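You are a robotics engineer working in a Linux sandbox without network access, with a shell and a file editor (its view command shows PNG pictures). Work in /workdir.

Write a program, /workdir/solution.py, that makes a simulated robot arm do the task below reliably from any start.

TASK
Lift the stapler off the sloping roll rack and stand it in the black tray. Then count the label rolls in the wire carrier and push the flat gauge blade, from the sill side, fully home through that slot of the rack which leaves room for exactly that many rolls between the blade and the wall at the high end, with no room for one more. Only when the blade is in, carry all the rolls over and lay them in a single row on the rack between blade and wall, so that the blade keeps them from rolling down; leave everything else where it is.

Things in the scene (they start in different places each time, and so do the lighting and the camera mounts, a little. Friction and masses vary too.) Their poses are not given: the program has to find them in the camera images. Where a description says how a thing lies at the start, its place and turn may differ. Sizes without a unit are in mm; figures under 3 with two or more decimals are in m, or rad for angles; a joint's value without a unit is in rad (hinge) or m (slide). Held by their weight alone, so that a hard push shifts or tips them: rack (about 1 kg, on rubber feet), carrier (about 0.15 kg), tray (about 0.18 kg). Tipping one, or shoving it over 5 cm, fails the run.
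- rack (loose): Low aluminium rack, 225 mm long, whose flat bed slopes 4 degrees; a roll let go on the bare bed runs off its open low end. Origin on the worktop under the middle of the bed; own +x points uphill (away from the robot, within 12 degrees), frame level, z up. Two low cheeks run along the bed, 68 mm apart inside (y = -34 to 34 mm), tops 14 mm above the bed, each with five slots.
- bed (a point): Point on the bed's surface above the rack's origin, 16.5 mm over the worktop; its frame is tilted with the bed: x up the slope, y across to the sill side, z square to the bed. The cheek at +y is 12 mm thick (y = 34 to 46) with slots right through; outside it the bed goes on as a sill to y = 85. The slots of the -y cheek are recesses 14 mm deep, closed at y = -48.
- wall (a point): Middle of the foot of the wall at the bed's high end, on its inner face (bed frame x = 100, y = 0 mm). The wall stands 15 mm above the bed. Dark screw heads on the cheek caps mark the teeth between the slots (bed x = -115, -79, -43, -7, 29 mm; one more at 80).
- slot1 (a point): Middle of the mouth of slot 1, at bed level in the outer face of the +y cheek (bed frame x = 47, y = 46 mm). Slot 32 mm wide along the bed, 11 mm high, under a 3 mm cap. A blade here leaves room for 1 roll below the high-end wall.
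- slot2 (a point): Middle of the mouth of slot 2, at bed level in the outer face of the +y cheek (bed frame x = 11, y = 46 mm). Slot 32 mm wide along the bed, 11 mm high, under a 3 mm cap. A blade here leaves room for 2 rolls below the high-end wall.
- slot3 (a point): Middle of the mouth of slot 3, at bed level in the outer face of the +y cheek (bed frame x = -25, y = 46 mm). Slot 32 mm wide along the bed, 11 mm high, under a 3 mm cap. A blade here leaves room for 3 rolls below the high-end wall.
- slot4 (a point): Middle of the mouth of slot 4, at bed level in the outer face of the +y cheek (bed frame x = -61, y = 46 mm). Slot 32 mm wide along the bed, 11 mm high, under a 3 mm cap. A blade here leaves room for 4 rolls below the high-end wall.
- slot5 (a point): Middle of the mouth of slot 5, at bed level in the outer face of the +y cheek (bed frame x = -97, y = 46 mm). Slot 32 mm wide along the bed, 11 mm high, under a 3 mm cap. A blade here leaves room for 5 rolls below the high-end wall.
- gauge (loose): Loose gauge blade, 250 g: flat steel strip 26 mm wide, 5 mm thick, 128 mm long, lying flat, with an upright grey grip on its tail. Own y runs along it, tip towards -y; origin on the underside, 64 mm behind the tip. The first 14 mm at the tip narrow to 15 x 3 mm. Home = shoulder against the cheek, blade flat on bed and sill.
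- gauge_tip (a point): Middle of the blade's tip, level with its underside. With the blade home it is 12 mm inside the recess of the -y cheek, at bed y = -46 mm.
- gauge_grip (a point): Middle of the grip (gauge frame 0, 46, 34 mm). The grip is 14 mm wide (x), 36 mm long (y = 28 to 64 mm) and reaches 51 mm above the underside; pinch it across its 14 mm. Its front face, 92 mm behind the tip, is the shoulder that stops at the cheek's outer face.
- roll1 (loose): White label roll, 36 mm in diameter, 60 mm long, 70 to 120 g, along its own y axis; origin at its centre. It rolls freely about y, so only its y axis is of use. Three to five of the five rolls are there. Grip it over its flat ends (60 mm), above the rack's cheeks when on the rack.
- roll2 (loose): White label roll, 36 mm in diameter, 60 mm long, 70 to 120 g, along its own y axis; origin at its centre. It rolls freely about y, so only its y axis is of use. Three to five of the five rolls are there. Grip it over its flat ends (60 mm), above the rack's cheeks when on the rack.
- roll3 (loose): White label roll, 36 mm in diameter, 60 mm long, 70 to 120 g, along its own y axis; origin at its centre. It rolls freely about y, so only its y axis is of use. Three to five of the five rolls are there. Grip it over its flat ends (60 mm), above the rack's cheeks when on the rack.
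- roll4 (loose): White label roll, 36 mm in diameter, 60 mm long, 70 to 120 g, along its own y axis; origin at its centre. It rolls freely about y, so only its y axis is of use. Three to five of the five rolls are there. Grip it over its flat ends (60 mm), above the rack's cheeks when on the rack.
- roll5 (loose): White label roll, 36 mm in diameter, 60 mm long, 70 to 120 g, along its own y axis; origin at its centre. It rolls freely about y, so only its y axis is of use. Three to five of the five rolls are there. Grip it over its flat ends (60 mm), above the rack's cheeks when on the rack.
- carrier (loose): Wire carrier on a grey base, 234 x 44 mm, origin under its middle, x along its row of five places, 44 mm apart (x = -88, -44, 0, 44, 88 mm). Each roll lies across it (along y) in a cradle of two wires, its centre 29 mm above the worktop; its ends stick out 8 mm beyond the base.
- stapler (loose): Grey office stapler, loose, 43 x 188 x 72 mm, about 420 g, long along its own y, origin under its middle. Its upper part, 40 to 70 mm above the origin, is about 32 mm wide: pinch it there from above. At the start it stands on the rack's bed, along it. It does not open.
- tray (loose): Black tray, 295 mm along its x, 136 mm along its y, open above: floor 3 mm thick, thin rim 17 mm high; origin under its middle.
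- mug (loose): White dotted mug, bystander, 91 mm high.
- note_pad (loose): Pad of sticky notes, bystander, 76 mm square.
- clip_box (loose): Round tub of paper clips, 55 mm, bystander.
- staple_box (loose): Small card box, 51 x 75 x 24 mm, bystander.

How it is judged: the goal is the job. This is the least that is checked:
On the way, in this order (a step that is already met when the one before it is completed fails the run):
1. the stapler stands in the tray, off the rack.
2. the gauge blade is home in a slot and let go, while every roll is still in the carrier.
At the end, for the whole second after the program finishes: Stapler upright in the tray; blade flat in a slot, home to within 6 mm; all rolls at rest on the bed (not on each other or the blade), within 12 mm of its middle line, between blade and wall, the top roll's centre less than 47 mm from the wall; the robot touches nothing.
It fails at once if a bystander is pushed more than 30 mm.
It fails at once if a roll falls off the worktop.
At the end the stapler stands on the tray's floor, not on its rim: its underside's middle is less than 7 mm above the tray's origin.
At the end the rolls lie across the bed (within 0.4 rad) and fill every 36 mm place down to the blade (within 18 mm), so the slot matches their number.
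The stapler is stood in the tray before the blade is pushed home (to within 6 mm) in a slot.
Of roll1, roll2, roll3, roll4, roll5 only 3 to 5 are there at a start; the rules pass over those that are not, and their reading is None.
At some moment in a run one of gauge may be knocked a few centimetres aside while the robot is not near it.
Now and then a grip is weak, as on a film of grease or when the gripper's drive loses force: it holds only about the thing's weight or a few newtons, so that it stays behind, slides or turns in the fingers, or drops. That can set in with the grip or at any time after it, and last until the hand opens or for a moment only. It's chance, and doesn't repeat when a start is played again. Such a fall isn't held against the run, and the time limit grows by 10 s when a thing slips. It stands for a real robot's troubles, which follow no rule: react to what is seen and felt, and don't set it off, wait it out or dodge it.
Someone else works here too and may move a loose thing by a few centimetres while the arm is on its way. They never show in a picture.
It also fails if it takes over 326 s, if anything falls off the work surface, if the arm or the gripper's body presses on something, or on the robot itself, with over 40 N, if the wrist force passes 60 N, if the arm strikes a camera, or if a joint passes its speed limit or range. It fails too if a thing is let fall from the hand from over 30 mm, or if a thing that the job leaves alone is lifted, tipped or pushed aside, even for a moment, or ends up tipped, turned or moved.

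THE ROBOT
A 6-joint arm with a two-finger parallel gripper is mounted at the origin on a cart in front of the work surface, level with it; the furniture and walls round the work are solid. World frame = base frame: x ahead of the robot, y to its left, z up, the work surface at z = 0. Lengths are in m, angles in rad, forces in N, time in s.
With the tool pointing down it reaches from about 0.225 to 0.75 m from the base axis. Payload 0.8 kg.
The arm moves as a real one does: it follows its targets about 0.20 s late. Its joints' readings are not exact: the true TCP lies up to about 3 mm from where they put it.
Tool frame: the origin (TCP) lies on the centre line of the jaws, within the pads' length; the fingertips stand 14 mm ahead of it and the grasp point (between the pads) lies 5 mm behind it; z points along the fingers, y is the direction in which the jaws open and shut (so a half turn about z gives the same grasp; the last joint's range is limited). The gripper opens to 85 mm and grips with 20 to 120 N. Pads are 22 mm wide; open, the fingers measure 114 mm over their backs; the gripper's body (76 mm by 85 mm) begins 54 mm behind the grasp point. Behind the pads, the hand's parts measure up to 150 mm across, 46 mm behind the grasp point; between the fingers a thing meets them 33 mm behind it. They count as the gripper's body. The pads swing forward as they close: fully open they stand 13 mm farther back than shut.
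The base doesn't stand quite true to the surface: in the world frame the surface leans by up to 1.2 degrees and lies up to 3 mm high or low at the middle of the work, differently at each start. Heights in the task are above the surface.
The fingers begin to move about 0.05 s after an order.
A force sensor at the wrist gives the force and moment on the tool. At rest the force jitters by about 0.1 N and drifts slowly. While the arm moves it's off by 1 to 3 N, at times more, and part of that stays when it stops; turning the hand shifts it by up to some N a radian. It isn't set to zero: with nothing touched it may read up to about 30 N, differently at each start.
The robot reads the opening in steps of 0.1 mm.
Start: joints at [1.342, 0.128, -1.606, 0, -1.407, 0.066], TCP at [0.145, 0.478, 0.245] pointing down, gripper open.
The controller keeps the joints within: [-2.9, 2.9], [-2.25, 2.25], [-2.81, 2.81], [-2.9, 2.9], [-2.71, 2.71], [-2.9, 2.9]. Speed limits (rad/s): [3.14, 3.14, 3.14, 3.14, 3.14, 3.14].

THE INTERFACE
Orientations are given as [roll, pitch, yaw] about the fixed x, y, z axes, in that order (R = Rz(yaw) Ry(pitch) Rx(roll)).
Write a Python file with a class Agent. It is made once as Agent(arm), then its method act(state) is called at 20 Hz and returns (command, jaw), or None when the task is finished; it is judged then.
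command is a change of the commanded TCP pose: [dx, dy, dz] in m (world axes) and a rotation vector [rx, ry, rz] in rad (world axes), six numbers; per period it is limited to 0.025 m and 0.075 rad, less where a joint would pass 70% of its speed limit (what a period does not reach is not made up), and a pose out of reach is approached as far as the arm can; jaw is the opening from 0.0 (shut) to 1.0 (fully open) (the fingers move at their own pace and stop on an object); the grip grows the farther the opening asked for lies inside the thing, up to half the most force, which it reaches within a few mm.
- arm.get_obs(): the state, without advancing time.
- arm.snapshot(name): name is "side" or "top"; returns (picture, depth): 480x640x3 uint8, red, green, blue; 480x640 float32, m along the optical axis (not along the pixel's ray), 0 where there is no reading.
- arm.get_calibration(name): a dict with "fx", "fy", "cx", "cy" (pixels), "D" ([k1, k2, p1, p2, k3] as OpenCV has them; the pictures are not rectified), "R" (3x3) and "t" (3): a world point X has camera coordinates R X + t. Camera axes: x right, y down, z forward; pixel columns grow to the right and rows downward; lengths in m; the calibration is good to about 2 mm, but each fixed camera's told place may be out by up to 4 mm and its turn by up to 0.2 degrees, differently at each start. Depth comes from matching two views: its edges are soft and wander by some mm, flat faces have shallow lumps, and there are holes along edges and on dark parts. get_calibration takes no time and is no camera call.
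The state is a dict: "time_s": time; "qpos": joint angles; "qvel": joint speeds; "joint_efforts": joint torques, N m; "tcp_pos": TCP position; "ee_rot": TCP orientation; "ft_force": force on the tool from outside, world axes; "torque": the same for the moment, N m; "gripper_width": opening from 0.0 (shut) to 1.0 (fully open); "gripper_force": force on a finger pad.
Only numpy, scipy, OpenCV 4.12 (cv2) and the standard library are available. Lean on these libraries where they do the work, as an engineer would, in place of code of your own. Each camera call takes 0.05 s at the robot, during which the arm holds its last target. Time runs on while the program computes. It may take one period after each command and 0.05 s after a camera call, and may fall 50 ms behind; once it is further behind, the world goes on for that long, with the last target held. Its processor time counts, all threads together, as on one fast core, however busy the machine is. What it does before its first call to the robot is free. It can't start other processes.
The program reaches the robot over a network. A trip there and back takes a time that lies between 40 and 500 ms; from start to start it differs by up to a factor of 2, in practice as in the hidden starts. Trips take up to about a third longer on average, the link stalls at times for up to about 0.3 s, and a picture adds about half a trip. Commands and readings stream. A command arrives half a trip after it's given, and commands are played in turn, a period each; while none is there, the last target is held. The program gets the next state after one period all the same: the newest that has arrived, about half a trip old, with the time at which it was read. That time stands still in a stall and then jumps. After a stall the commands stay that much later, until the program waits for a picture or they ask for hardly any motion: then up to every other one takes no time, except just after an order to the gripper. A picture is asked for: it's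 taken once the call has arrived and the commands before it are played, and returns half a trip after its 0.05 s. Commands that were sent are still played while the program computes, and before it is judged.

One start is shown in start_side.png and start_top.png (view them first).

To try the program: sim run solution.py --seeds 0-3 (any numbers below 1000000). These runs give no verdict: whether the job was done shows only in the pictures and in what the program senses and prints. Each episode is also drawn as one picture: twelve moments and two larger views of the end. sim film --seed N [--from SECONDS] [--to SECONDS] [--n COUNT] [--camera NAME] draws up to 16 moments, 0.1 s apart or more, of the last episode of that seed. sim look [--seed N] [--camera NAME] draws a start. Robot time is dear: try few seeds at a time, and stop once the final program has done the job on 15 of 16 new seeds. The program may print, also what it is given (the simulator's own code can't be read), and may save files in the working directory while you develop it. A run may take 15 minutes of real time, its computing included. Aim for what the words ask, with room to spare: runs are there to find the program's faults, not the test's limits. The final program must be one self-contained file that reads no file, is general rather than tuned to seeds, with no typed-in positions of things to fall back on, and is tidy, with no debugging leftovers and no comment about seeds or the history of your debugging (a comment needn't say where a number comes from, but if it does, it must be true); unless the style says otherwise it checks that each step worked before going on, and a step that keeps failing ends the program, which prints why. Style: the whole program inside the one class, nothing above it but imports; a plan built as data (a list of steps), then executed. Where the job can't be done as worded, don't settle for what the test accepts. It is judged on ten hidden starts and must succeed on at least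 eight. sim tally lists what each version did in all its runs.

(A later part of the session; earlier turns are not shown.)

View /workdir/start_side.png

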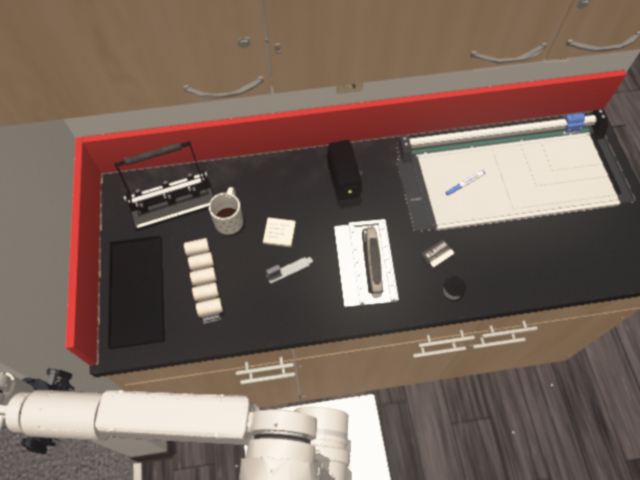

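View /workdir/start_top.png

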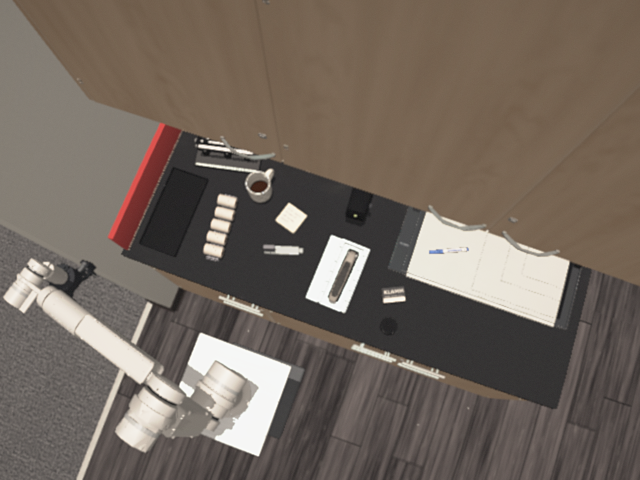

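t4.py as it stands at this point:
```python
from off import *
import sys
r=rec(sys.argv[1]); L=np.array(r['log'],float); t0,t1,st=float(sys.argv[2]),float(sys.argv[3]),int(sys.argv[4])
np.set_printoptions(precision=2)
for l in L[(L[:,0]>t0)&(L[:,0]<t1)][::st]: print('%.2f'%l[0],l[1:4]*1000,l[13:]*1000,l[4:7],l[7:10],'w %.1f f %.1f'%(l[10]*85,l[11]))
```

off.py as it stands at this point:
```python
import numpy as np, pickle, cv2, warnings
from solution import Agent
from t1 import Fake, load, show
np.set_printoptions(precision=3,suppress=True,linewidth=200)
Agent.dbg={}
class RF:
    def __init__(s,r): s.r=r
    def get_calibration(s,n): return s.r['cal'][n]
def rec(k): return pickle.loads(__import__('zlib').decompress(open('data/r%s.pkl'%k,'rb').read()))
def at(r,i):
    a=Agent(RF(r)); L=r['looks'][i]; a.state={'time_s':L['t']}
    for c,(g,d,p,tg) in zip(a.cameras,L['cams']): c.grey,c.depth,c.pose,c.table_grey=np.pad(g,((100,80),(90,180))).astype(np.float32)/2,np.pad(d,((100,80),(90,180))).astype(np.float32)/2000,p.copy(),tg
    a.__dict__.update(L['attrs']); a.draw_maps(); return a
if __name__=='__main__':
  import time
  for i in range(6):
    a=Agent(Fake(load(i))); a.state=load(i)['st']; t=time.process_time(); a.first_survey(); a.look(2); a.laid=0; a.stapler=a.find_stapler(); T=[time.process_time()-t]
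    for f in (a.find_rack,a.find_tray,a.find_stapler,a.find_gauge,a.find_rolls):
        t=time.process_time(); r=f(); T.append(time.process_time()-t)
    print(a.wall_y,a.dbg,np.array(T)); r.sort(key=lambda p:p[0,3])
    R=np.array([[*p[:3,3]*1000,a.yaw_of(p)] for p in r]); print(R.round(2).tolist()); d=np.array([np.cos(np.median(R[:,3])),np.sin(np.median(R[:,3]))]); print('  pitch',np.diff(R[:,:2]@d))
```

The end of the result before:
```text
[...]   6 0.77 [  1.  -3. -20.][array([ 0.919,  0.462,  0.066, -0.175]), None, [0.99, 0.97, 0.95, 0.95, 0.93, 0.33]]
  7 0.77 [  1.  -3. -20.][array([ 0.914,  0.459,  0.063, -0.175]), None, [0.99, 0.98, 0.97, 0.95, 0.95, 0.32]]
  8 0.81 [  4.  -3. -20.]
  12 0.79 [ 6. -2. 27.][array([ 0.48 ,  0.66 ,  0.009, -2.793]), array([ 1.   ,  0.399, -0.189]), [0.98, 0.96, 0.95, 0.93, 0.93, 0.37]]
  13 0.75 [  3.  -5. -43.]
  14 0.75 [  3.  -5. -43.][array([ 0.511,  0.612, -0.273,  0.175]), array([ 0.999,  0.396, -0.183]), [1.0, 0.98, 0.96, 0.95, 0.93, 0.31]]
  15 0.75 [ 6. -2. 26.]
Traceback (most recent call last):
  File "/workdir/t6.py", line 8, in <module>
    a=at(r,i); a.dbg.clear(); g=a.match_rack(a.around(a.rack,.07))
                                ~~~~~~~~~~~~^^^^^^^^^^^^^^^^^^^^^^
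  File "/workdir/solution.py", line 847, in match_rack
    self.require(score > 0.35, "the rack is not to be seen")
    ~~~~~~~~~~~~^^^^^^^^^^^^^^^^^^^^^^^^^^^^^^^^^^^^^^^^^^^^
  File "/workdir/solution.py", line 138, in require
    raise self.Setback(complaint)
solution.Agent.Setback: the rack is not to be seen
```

```bash
cd /workdir; cat >> wrap.py <<'E'
    def tick(s,*a):
        f=s.state['gripper_force']
        if s.held and f<45 and s.state['time_s']>getattr(s,'_lt',0)+.25:
            s._lt=s.state['time_s']; s.say('WEAK %s f %.1f w %.1f'%(s.held.name,f,s.state['gripper_width']*85))
        yield from super().tick(*a)
E
cat > go.sh <<'E'
cat solution.py wrap.py $2 > dev.py; sim run dev.py --seeds $1 > last.txt 2>&1; cat last.txt >> all.txt
grep -v "rack \[\|^ *{\|blade side\|blade top\|again\|\] grip\|carry \|drawn\|gauge down" last.txt | sed 's/namespace(position=array([^)]*), //; s/array//g'
E
time bash go.sh 3,6,7,8
```

```text
seed 3: ran (199.78 s, 10.03 s of it while the program computed)
  peaks (forces smoothed over 0.04 s; joint_speed as a share of its limit): {'wrist_N': 13.73, 'joint_speed': 0.42}; upsets: ['tray was moved 25 mm at 7.6 s', 'gauge knocked at 39.0 s']
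  printed:
    [   4.8 s] feel the worktop
    [  12.0 s] worktop 1.8
    [  14.6 s] stand the stapler in the tray
    [  34.3 s] stapler z 1.3
    [  38.3 s] count the rolls
    [  38.3 s] 5 rolls: the blade goes into slot 5
    [  40.8 s] push the gauge home
    [  57.1 s] calib [ 1.72 -2.37  1.1  -2.97  2.08] res [-0.23 -0.14  0.22  0.12  0.23  0.14 -0.22 -0.12]
    [  63.1 s] sill [-97.   118.     0.19] force=([-0.74,  0.3 ,  1.94]), torque=([-0.11,  0.04, -0.02]))
    [  79.6 s] push [-97.    18.4    2.69] force=([0.27, 1.92, 0.39]), torque=([ 0.3 , -0.02,  0.02]))
    [  86.6 s] gauge off home 3.8 -0.7
    [  86.6 s] lay roll 1
    [ 105.5 s] seat -0.2 force=([-1.4 ,  0.51,  5.7 ]), torque=([0.16, 0.16, 0.02]))
    [ 108.8 s] gauge off home 3.8 -0.8
    [ 108.8 s] lay roll 2
    [ 127.6 s] seat -0.1 force=([-0.46,  0.36,  4.08]), torque=([0.11, 0.1 , 0.01]))
    [ 130.8 s] gauge off home 3.8 -0.8
    [ 130.8 s] lay roll 3
    [ 149.3 s] seat -0.1 force=([-0.83,  0.51,  4.81]), torque=([0.14, 0.14, 0.01]))
    [ 152.5 s] gauge off home 3.9 -0.7
    [ 152.5 s] lay roll 4
    [ 171.2 s] seat 0.0 force=([-0.98,  0.36,  5.3 ]), torque=([0.13, 0.16, 0.01]))
    [ 174.6 s] gauge off home 3.8 -0.7
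    [ 174.6 s] lay roll 5
    [ 193.2 s] seat 0.4 force=([-0.68, -0.12,  3.02]), torque=([ 0.08,  0.08, -0.  ]))
    [ 196.7 s] gauge off home 3.8 -0.7
    [ 196.7 s] done: 5 rolls lie between blade and wall
    REC 29091
seed 6: ran (215.64 s, 10.74 s of it while the program computed)
  peaks (forces smoothed over 0.04 s; joint_speed as a share of its limit): {'wrist_N': 13.14, 'joint_speed': 0.43}; upsets: ['gauge knocked at 17.4 s']
  printed:
    [   5.6 s] feel the worktop
    [  15.2 s] worktop -3.3
    [  18.1 s] stand the stapler in the tray
    [  39.8 s] stapler z 0.3
    [  44.0 s] count the rolls
    [  44.0 s] 5 rolls: the blade goes into slot 5
    [  46.8 s] push the gauge home
    [  63.5 s] calib [ 2.39  1.43  1.91  0.54 -1.09] res [-0.07 -0.14  0.01  0.01  0.07  0.14 -0.01 -0.01]
    [  69.7 s] sill [-97.   118.     0.83] force=([0.12, 0.58, 2.32]), torque=([-0.12,  0.06, -0.02]))
    [  86.0 s] push [-97.    18.38   3.33] force=([0.07, 2.24, 0.69]), torque=([ 0.45, -0.06,  0.03]))
    [  92.8 s] gauge off home 4.7 -1.4
    [  92.8 s] lay roll 1
    [ 114.1 s] seat 0.9 force=([-0.89,  0.52,  3.49]), torque=([ 0.06,  0.1 , -0.01]))
    [ 117.5 s] gauge off home 4.6 -1.3
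    [ 117.5 s] lay roll 2
    [ 137.5 s] seat 0.9 force=([-0.8 ,  0.35,  4.11]), torque=([0.08, 0.14, 0.01]))
    [ 140.9 s] gauge off home 4.6 -1.3
    [ 140.9 s] lay roll 3
    [ 160.9 s] seat 1.0 force=([-0.83,  0.73,  4.56]), torque=([0.16, 0.14, 0.01]))
    [ 164.3 s] gauge off home 4.5 -1.2
    [ 164.3 s] lay roll 4
    [ 184.4 s] seat 1.0 force=([-1.79,  0.8 ,  5.29]), torque=([0.1 , 0.27, 0.  ]))
    [ 188.0 s] gauge off home 4.6 -1.3
    [ 188.0 s] lay roll 5
    [ 208.6 s] seat 1.1 force=([-0.85,  0.69,  3.27]), torque=([0.08, 0.13, 0.  ]))
    [ 212.2 s] gauge off home 4.6 -1.2
    [ 212.2 s] done: 5 rolls lie between blade and wall
    REC 11983
seed 7: ran (151.57 s, 8.14 s of it while the program computed)
  peaks (forces smoothed over 0.04 s; joint_speed as a share of its limit): {'wrist_N': 12.01, 'joint_speed': 0.38}; upsets: ['gauge knocked at 15.0 s']
  printed:
    [   5.3 s] feel the worktop
    [  13.9 s] worktop -2.9
    [  16.2 s] stand the stapler in the tray
    [  35.9 s] stapler z 0.1
    [  39.9 s] count the rolls
    [  39.9 s] 3 rolls: the blade goes into slot 3
    [  42.0 s] push the gauge home
    [  57.5 s] calib [ 0.91  2.17  0.99  1.53 -3.17] res [-0.01  0.29  0.23  0.15  0.01 -0.29 -0.23 -0.15]
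    [  63.1 s] sill [-25.   118.     0.41] force=([-0.32,  0.01,  2.5 ]), torque=([-0.14,  0.09, -0.04]))
    [  77.4 s] push [-25.    17.95   2.91] force=([0.31, 2.3 , 0.58]), torque=([ 0.48, -0.03,  0.02]))
    [  82.8 s] gauge off home 0.5 -1.7
    [  82.8 s] lay roll 1
    [ 101.4 s] seat 0.2 force=([-0.86,  0.31,  3.74]), torque=([ 0.04,  0.1 , -0.  ]))
    [ 104.6 s] gauge off home 3.8 -2.1
    [ 104.6 s] lay roll 2
    [ 122.5 s] seat 0.3 force=([-0.72,  0.39,  3.97]), torque=([0.06, 0.15, 0.  ]))
    [ 125.9 s] gauge off home 0.8 -1.6
    [ 125.9 s] lay roll 3
    [ 144.8 s] seat 0.6 force=([-1.42,  0.47,  4.11]), torque=([0.09, 0.18, 0.  ]))
    [ 148.3 s] gauge off home 3.5 -2.2
    [ 148.3 s] done: 3 rolls lie between blade and wall
    REC 37750
seed 8: ran (171.21 s, 8.8 s of it while the program computed)
  peaks (forces smoothed over 0.04 s; joint_speed as a share of its limit): {'wrist_N': 11.72, 'joint_speed': 0.4}; upsets: ['gauge knocked at 27.4 s', 'tray was moved 16 mm at 30.1 s']
  printed:
    [   5.2 s] feel the worktop
    [  14.5 s] worktop -4.7
    [  16.9 s] stand the stapler in the tray
    [  37.1 s] stapler z -0.1
    [  41.4 s] count the rolls
    [  41.4 s] 3 rolls: the blade goes into slot 3
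    [  43.6 s] push the gauge home
    [  60.0 s] calib [-0.98 -3.29 -1.2  -3.84  2.99] res [ 0.29  0.35  0.01  0.16 -0.29 -0.35 -0.01 -0.16]
    [  65.8 s] sill [-25.   118.     0.51] force=([-0.45,  0.31,  1.98]), torque=([-0.08,  0.07, -0.03]))
    [  80.9 s] push [-25.    17.76   3.01] force=([0.26, 1.78, 0.51]), torque=([ 0.33, -0.05,  0.02]))
    [  86.3 s] gauge off home 4.6 -1.1
    [  86.3 s] lay roll 1
    [ 105.5 s] seat 0.9 force=([-1.22,  0.3 ,  3.99]), torque=([ 0.03,  0.15, -0.  ]))
    [ 108.8 s] gauge off home 4.1 -1.0
    [ 108.8 s] lay roll 2
    [ 128.5 s] seat 0.9 force=([-1.13,  0.26,  4.69]), torque=([ 0.04,  0.2 , -0.02]))
    [ 131.8 s] gauge off home 4.1 -1.0
    [ 131.8 s] lay roll 3
    [ 141.6 s] WEAK roll f 27.4 w 58.9
    [ 141.9 s] WEAK roll f 5.2 w 59.5
    [ 142.1 s] setback: the roll slipped out of the fingers
    [ 145.6 s] gauge off home 4.1 -1.0
    [ 145.6 s] lay roll 3
    [ 164.9 s] seat 1.0 force=([-1.41, -0.02,  4.22]), torque=([-0.02,  0.23,  0.  ]))
    [ 168.3 s] gauge off home 4.1 -1.0
    [ 168.3 s] done: 3 rolls lie between blade and wall
    REC 7895
4 run

real	6m18.015s
user	0m0.053s
sys	0m0.018s
```

View /workdir/pics/film_18_3.png

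```bash
cd /workdir; ls pics; python3 t4.py 7895 140.8 143 1; cat > t7.py <<'E'
from off import *
import sys
cols=[]
for k in sys.argv[1:]:
    r=rec(k); a=at(r,len(r['looks'])-1); c_=[]
    for c in a.cameras:
        X,Y=np.mgrid[.125:-.135:-.0006,.12:-.07:-.0006]
        im=cv2.cvtColor(np.clip((a.sample(c.grey,a.project(c,a.out_of(a.rack,np.dstack([X,Y,X*0+.022]))))-80)*1.45,0,255).astype(np.uint8),cv2.COLOR_GRAY2BGR)
        for j in range(a.roll_count):
            for y in(-.03,.03): cv2.circle(im,(int((.12-y)/.0006),int((.125-a.place_x(j))/.0006)),2,(0,0,255),-1)
        c_.append(im)
    cols.append(np.vstack(c_))
cv2.imwrite('pics/a.png',np.hstack(cols))
E
python3 t7.py 29091 11983 37750 7895 6618 17238
```

View /workdir/pics/a.png

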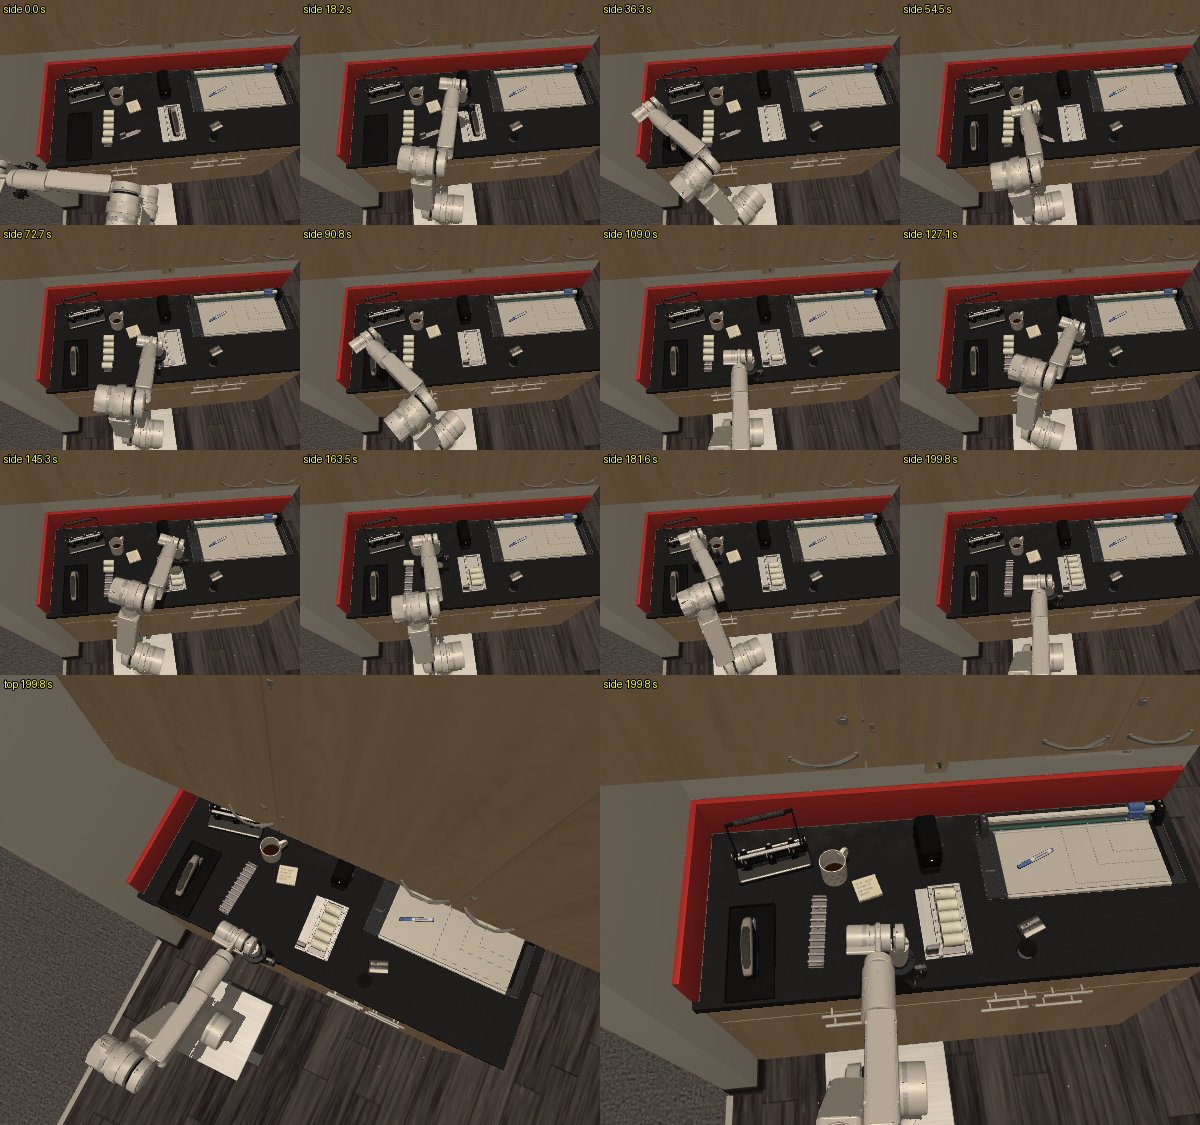

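```text
a.png
b.png
film_10_1.png
film_10_2.png
film_14_3.png
film_14_4.png
film_14_5.png
film_14_6.png
film_18_3.png
film_18_6.png
film_18_7.png
film_18_8.png
film_7_0.png
film_8_0.png
o0.png
o1.png
o2.png
o3.png
o4.png
o5.png
140.81 [490.28 226.85  40.88] [490.28 226.91  39.  ] [-1.43  4.85  4.41] [ 0.08  0.06 -0.06] w 85.0 f 0.0
140.87 [490.25 226.83  40.39] [490.28 226.91  39.  ] [-1.24  4.63  4.5 ] [ 0.07  0.05 -0.05] w 85.0 f 0.0
140.92 [490.25 226.82  40.05] [490.28 226.91  39.  ] [-1.2   5.04  4.42] [ 0.05  0.04 -0.06] w 85.0 f 0.0
140.97 [490.26 226.84  39.75] [490.28 226.91  39.  ] [-1.39  4.89  4.4 ] [ 0.04  0.06 -0.05] w 85.0 f 0.0
141.02 [490.27 226.84  39.48] [490.28 226.91  39.  ] [-1.72  4.61  4.29] [ 0.07  0.06 -0.05] w 85.0 f 0.0
141.07 [490.27 226.83  39.28] [490.28 226.91  39.  ] [-1.46  4.82  4.6 ] [ 0.06  0.06 -0.04] w 85.0 f 0.0
141.12 [490.26 226.84  39.16] [490.28 226.91  39.  ] [-1.19  5.02  4.57] [ 0.06  0.05 -0.05] w 85.0 f 0.0
141.17 [490.28 226.85  39.11] [490.28 226.91  39.  ] [-1.29  5.07  4.23] [ 0.07  0.04 -0.05] w 84.5 f 0.0
141.22 [490.29 226.85  39.08] [490.28 226.91  39.  ] [-1.33  5.08  4.61] [ 0.05  0.05 -0.05] w 78.4 f 0.0
141.27 [490.3  226.86  39.07] [490.28 226.91  39.  ] [-1.2   5.02  4.64] [ 0.07  0.05 -0.05] w 71.7 f 0.0
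141.32 [490.31 226.86  39.06] [490.28 226.91  39.  ] [-1.21  4.8   4.55] [ 0.07  0.05 -0.05] w 64.8 f 0.0
141.37 [490.51 227.02  39.49] [490.28 226.91  39.  ] [-3.08  4.24 17.25] [-0.27  0.55 -0.03] w 58.4 f 62.3
141.42 [490.6  227.02  39.71] [490.28 226.91  39.  ] [-4.09  4.88 13.8 ] [ 0.    0.55 -0.04] w 58.2 f 61.6
141.47 [490.59 227.02  39.7 ] [490.28 226.91  39.  ] [-4.32  4.83 13.77] [-0.04  0.59 -0.05] w 58.2 f 61.6
141.52 [490.58 227.02  39.71] [490.28 226.91  40.1 ] [-4.21  4.89 13.73] [-0.04  0.58 -0.04] w 58.2 f 61.6
141.56 [490.59 227.02  39.55] [490.28 226.91  43.3 ] [-2.16  5.37  5.34] [ 0.12  0.21 -0.02] w 58.0 f 68.6
141.62 [490.51 226.95  39.31] [490.28 226.91  48.27] [-1.2   4.88  3.54] [ 0.07  0.07 -0.05] w 58.9 f 27.4
141.67 [490.33 226.86  39.03] [490.28 226.91  54.55] [-1.05  5.02  4.82] [ 0.11  0.02 -0.02] w 59.5 f 8.3
141.72 [490.33 226.86  39.  ] [490.28 226.91  61.5 ] [-0.85  5.16  5.01] [ 0.09  0.01 -0.05] w 59.5 f 7.6
141.76 [490.32 226.86  39.  ] [490.28 226.91  68.45] [-0.69  5.23  4.85] [ 0.13  0.01 -0.05] w 59.5 f 7.4
141.81 [489.98 226.67  39.41] [490.28 226.91  74.73] [-1.1   5.84  3.48] [ 0.08  0.01 -0.05] w 59.5 f 7.2
141.87 [489.05 226.19  41.52] [490.28 226.91  79.7 ] [-0.69  6.35  2.55] [ 0.06  0.03 -0.06] w 59.5 f 6.6
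141.93 [488.77 226.06  46.1 ] [490.28 226.91  82.9 ] [-0.32  5.06  3.1 ] [ 0.06  0.05 -0.07] w 59.5 f 5.2
141.97 [489.01 226.19  50.69] [490.28 226.91  84.  ] [-1.23  5.46  2.35] [ 0.03  0.07 -0.04] w 59.5 f 3.5
142.02 [489.5  226.46  57.07] [490.28 226.91  84.  ] [-0.52  4.35  4.04] [-0.07  0.07 -0.04] w 57.8 f 0.2
142.07 [490.03 226.78  63.73] [490.28 226.91  84.  ] [-1.55  6.05  5.04] [ 0.04  0.06 -0.04] w 50.3 f 0.0
142.12 [490.47 227.04  69.96] [490.28 226.91  84.  ] [-1.62  5.47  5.1 ] [ 0.07  0.04 -0.05] w 42.7 f 0.0
142.17 [490.73 227.2   75.14] [490.28 226.91  84.  ] [-1.19  5.59  4.84] [ 0.04  0.05 -0.04] w 34.9 f 0.0
142.22 [490.84 227.27  78.89] [490.28 226.91  84.  ] [-1.44  5.43  3.79] [ 0.06  0.05 -0.03] w 27.1 f 0.0
142.27 [490.8  227.26  81.16] [490.28 226.91  84.  ] [-0.64  5.43  4.76] [ 0.06  0.05 -0.04] w 32.8 f 0.0
142.32 [490.62 227.16  82.33] [490.28 226.91  84.  ] [-1.27  4.67  5.35] [ 0.06  0.07 -0.05] w 40.2 f 0.0
142.37 [490.38 227.04  82.84] [490.28 226.91  84.  ] [-1.18  5.    4.12] [ 0.06  0.04 -0.05] w 47.7 f 0.0
142.42 [490.2  226.94  83.07] [490.28 226.91  84.  ] [-1.24  4.88  4.35] [ 0.06  0.05 -0.03] w 54.9 f 0.0
142.47 [490.09 226.88  83.21] [490.28 226.91  84.  ] [-1.51  4.92  4.18] [ 0.06  0.06 -0.05] w 62.2 f 0.0
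142.52 [490.05 226.86  83.32] [490.28 226.91  84.  ] [-1.29  4.89  4.2 ] [ 0.06  0.05 -0.05] w 69.4 f 0.0
142.57 [490.05 226.87  83.43] [490.28 226.91  84.  ] [-1.21  5.04  4.11] [ 0.05  0.04 -0.05] w 76.1 f 0.0
142.62 [490.09 226.89  83.56] [490.28 226.91  84.  ] [-1.44  4.9   4.25] [ 0.05  0.04 -0.04] w 80.1 f 0.0
142.67 [490.12 226.9   83.66] [490.28 226.91  84.  ] [-1.41  4.88  4.05] [ 0.05  0.03 -0.04] w 80.2 f 0.0
142.72 [490.14 226.91  83.74] [490.28 226.91  84.  ] [-1.28  5.1   4.25] [ 0.05  0.05 -0.06] w 80.2 f 0.0
142.77 [490.15 226.93  83.8 ] [490.28 226.91  85.21] [-1.34  5.    4.32] [ 0.05  0.04 -0.05] w 80.2 f 0.0
142.82 [490.17 226.93  83.85] [490.28 226.91  88.68] [-1.24  4.92  4.19] [ 0.05  0.04 -0.06] w 80.2 f 0.0
142.88 [490.18 226.94  83.89] [490.28 226.91  94.  ] [-1.28  4.92  3.98] [ 0.06  0.05 -0.04] w 80.2 f 0.0
142.92 [490.19 226.94  83.91] [490.28 226.91 100.53] [-1.32  4.99  4.18] [ 0.04  0.04 -0.03] w 80.2 f 0.0
142.97 [490.18 226.93  84.02] [490.28 226.91 107.47] [-1.31  5.09  4.23] [ 0.05  0.04 -0.05] w 80.2 f 0.0
```

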